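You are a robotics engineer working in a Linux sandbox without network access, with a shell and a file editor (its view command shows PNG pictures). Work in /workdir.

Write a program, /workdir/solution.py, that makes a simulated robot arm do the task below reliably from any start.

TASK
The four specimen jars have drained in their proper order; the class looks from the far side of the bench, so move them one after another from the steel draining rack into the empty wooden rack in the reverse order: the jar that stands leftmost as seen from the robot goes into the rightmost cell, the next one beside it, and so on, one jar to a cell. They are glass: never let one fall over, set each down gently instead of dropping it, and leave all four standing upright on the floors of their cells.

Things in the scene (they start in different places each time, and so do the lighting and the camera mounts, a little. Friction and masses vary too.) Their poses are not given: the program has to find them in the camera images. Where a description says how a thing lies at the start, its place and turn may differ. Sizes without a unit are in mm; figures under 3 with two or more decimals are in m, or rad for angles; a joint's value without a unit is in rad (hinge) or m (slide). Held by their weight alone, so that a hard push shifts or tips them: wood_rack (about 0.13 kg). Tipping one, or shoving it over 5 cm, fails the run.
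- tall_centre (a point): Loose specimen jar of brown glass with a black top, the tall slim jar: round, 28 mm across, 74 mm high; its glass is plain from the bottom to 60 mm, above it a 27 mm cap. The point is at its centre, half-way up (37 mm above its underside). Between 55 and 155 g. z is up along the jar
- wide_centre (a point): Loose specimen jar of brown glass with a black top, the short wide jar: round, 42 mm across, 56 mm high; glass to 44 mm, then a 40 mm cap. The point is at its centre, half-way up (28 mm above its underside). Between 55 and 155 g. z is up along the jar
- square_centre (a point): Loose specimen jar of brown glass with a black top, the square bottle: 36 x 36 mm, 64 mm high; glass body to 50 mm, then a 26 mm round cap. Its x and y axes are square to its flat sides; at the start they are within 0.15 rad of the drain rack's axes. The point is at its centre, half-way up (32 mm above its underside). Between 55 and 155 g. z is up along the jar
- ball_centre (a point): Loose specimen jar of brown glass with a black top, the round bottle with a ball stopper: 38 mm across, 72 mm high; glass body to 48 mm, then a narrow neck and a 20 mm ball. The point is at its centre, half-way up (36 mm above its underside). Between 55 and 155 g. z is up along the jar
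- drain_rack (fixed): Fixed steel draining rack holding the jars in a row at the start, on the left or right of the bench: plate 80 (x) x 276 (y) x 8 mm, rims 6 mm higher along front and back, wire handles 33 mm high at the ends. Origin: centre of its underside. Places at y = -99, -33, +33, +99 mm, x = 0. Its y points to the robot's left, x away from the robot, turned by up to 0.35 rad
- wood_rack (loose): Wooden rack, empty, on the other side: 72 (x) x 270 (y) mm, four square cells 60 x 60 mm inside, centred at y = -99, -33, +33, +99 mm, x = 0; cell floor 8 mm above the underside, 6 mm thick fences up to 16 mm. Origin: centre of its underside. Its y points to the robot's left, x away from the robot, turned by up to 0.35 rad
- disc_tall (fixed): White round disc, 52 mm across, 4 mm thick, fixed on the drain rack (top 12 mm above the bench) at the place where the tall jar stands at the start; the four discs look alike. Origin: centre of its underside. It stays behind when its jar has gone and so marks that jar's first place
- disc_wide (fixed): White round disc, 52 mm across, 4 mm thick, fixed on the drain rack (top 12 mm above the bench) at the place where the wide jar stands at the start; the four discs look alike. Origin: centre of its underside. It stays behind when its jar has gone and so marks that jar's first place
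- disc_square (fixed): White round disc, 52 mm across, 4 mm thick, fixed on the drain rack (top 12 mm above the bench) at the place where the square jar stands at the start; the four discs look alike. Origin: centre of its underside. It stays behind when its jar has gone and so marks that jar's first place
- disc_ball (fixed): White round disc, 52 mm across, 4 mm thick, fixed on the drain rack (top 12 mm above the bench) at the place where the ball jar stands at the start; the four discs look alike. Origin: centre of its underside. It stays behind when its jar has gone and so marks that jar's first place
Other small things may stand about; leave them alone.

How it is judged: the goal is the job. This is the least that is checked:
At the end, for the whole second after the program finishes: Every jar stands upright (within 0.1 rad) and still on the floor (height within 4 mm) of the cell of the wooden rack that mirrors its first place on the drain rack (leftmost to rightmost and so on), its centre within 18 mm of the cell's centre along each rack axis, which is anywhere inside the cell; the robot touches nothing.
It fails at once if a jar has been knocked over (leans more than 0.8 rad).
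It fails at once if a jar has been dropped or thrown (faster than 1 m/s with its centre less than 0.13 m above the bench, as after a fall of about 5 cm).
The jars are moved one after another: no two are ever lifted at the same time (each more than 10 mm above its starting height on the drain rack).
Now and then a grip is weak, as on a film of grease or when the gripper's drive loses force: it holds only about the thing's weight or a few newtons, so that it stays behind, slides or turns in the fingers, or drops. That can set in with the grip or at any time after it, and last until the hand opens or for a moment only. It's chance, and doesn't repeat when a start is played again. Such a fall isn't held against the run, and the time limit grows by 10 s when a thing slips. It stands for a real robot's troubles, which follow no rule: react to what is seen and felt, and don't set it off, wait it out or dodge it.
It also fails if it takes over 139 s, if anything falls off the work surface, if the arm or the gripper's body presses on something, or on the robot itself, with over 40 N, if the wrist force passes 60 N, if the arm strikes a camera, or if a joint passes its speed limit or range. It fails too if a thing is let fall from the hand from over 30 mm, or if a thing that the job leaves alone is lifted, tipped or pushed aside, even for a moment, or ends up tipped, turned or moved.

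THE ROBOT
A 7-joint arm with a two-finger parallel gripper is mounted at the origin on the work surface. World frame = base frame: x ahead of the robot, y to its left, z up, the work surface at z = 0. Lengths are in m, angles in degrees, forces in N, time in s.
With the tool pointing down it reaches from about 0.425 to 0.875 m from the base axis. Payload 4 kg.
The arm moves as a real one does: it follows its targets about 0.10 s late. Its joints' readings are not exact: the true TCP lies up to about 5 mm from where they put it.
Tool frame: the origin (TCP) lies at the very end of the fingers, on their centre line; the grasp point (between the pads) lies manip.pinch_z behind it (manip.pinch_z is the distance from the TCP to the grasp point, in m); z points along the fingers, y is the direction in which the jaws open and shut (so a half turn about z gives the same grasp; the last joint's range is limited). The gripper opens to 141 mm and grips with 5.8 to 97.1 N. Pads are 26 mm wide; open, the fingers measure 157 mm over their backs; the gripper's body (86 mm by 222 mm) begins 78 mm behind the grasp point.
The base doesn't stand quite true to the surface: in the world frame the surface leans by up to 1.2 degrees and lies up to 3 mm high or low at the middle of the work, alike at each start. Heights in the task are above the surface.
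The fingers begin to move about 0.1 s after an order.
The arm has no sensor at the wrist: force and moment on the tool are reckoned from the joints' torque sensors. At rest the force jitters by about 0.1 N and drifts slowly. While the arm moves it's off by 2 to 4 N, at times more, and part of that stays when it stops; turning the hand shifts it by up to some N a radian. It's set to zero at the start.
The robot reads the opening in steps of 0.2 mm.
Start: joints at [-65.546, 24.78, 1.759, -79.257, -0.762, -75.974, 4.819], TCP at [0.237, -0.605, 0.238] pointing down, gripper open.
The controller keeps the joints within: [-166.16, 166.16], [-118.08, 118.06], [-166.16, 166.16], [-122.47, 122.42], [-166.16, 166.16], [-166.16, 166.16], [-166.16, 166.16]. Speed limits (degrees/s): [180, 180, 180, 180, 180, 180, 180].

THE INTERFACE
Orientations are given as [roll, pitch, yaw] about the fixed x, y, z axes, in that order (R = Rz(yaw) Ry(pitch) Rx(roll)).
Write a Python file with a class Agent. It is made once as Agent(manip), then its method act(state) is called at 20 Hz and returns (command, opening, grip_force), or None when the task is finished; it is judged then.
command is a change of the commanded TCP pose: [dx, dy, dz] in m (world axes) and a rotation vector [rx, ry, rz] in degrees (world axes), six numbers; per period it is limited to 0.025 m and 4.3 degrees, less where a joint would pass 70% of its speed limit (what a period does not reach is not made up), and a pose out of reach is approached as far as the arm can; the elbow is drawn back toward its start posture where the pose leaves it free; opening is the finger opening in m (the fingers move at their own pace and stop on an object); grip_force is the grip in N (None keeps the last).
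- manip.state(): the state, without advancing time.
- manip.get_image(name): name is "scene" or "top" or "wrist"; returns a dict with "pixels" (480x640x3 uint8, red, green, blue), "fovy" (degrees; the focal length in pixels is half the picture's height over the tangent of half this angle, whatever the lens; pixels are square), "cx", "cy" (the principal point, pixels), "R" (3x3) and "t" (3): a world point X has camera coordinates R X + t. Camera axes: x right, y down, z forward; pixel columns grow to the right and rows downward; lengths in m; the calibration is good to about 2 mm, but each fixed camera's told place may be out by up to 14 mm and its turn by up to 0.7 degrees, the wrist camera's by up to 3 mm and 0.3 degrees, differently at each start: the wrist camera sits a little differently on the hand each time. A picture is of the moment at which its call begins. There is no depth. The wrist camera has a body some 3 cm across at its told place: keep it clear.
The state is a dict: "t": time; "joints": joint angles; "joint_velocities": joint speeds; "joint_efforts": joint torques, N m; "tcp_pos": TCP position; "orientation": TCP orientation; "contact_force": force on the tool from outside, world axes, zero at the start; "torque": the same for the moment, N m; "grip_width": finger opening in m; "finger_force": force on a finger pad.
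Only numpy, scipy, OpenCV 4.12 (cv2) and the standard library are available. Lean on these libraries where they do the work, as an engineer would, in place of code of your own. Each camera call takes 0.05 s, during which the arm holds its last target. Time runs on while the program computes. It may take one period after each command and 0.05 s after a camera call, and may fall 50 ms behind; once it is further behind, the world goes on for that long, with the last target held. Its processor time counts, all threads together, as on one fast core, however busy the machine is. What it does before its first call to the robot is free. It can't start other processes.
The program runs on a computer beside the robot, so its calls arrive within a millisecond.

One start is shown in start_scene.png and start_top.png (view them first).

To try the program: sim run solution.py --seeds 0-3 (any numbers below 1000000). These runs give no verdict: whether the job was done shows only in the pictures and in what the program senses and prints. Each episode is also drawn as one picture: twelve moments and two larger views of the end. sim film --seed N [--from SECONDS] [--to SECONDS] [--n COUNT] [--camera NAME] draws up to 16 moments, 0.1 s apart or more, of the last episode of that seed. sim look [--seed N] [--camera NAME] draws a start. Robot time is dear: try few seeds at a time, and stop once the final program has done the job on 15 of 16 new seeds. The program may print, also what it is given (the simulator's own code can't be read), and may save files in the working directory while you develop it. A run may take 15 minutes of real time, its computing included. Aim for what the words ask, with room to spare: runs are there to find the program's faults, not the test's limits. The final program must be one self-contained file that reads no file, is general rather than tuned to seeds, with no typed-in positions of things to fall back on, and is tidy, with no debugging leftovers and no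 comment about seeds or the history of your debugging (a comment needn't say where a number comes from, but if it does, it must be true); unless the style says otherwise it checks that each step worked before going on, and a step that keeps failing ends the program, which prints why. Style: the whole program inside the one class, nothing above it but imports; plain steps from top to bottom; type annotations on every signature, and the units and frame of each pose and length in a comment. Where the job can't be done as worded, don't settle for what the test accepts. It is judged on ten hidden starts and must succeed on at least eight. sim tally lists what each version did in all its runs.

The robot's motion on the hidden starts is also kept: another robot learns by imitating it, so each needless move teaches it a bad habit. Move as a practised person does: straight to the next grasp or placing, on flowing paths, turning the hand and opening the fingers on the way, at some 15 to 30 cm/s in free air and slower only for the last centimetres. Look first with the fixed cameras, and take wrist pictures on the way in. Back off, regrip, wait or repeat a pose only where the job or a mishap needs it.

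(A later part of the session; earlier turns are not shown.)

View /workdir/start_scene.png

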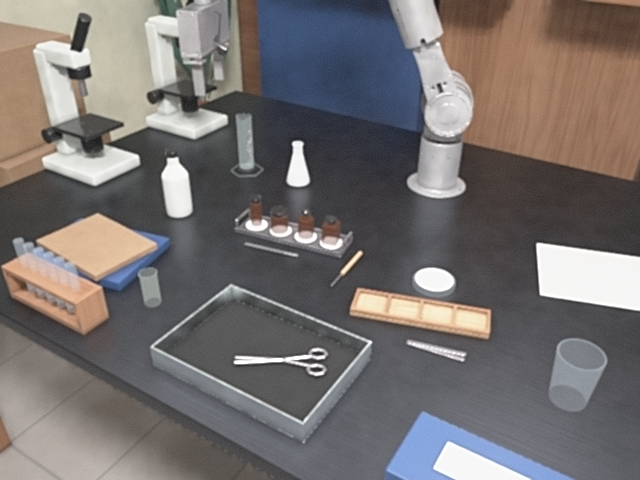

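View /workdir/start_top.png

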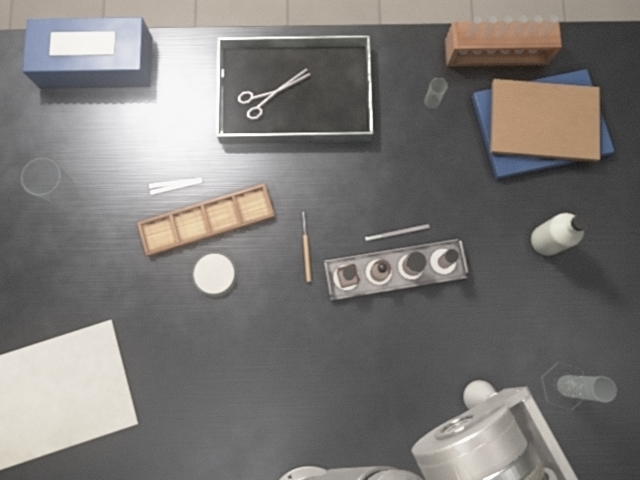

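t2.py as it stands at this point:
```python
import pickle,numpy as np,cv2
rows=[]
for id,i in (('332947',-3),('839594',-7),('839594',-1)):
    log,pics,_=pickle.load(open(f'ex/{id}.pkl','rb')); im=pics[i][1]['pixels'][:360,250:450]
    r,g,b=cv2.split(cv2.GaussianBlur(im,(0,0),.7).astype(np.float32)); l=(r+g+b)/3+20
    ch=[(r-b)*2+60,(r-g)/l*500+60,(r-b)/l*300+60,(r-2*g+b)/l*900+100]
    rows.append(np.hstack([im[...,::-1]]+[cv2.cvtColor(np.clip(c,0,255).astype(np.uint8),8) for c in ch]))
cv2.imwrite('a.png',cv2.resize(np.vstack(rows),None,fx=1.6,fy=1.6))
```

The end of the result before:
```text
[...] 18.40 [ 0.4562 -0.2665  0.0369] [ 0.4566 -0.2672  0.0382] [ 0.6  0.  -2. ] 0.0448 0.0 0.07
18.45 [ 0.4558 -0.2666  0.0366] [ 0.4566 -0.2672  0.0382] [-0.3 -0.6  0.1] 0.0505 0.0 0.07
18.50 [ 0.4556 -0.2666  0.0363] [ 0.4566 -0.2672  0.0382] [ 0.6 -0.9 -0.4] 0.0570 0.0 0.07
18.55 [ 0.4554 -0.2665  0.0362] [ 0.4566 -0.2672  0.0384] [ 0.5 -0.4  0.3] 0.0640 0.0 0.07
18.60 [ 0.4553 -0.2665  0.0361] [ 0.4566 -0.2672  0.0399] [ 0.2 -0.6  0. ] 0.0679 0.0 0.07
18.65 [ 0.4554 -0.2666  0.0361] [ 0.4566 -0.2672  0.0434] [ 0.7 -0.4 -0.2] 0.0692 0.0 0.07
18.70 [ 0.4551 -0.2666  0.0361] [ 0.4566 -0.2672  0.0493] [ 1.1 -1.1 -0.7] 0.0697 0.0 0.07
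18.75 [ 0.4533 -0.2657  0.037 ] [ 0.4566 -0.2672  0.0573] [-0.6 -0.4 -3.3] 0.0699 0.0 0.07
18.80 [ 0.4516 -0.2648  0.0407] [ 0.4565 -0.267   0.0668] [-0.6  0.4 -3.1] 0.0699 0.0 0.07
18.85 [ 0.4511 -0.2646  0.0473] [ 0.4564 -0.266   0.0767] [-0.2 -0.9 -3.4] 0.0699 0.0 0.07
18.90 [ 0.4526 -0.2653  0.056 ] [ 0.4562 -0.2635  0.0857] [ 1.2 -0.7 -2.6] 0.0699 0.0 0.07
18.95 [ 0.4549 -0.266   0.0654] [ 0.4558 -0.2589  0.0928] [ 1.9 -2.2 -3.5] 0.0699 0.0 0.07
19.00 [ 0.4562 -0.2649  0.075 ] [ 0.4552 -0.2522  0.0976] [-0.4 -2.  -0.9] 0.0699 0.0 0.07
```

```bash
cd /workdir; cat > pl.py <<'E'
import pickle,numpy as np,sys,cv2
rows=[];sheet=[]
for id in sys.argv[1:]:
    log,pics=pickle.load(open(f'ex/{id}.pkl','rb'))
    im=np.full((300,1900,3),255,np.uint8); T=log[-1][0]['t']
    for k in range(int(T)+1): x=int(k/T*1890); cv2.line(im,(x,0),(x,300),(230,230,230)); cv2.putText(im,str(k),(x,295),0,.35,(0,0,0))
    for f,c in ((lambda s:s['tcp_pos'][2]*1000,(0,0,0)),(lambda s:s['grip_width']*3000,(255,0,0)),(lambda s:s['finger_force']*6,(0,0,255)),(lambda s:200+s['contact_force'][2]*5,(0,150,0))):
        cv2.polylines(im,[np.array([(s['t']/T*1890,280-f(s)) for s,_,_ in log],np.int32)],False,c,1,cv2.LINE_AA)
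    cv2.putText(im,id,(5,15),0,.5,(0,0,0)); rows.append(im)
    w=[(s,c) for n,s,c,r in pics if n=='wrist' and s['grip_width']<.05][:8]
    t=[cv2.putText(c['pixels'][120:360,215:452,::-1].copy(),'%.1f'%s['t'],(3,15),0,.5,(0,255,255)) for s,c in w]
    im=np.zeros((240,1900,3),np.uint8)
    if t: t=np.hstack(t); im[:,:t.shape[1]]=t
    rows.append(im)
cv2.imwrite('a.png',np.vstack(rows))
E
python3 pl.py 060388 354159; sim film --seed 0 --from 21.8 --to 23 --n 12 --camera wrist
```

View /workdir/a.png

```text
picture: /workdir/pics/part_0_0.png
```

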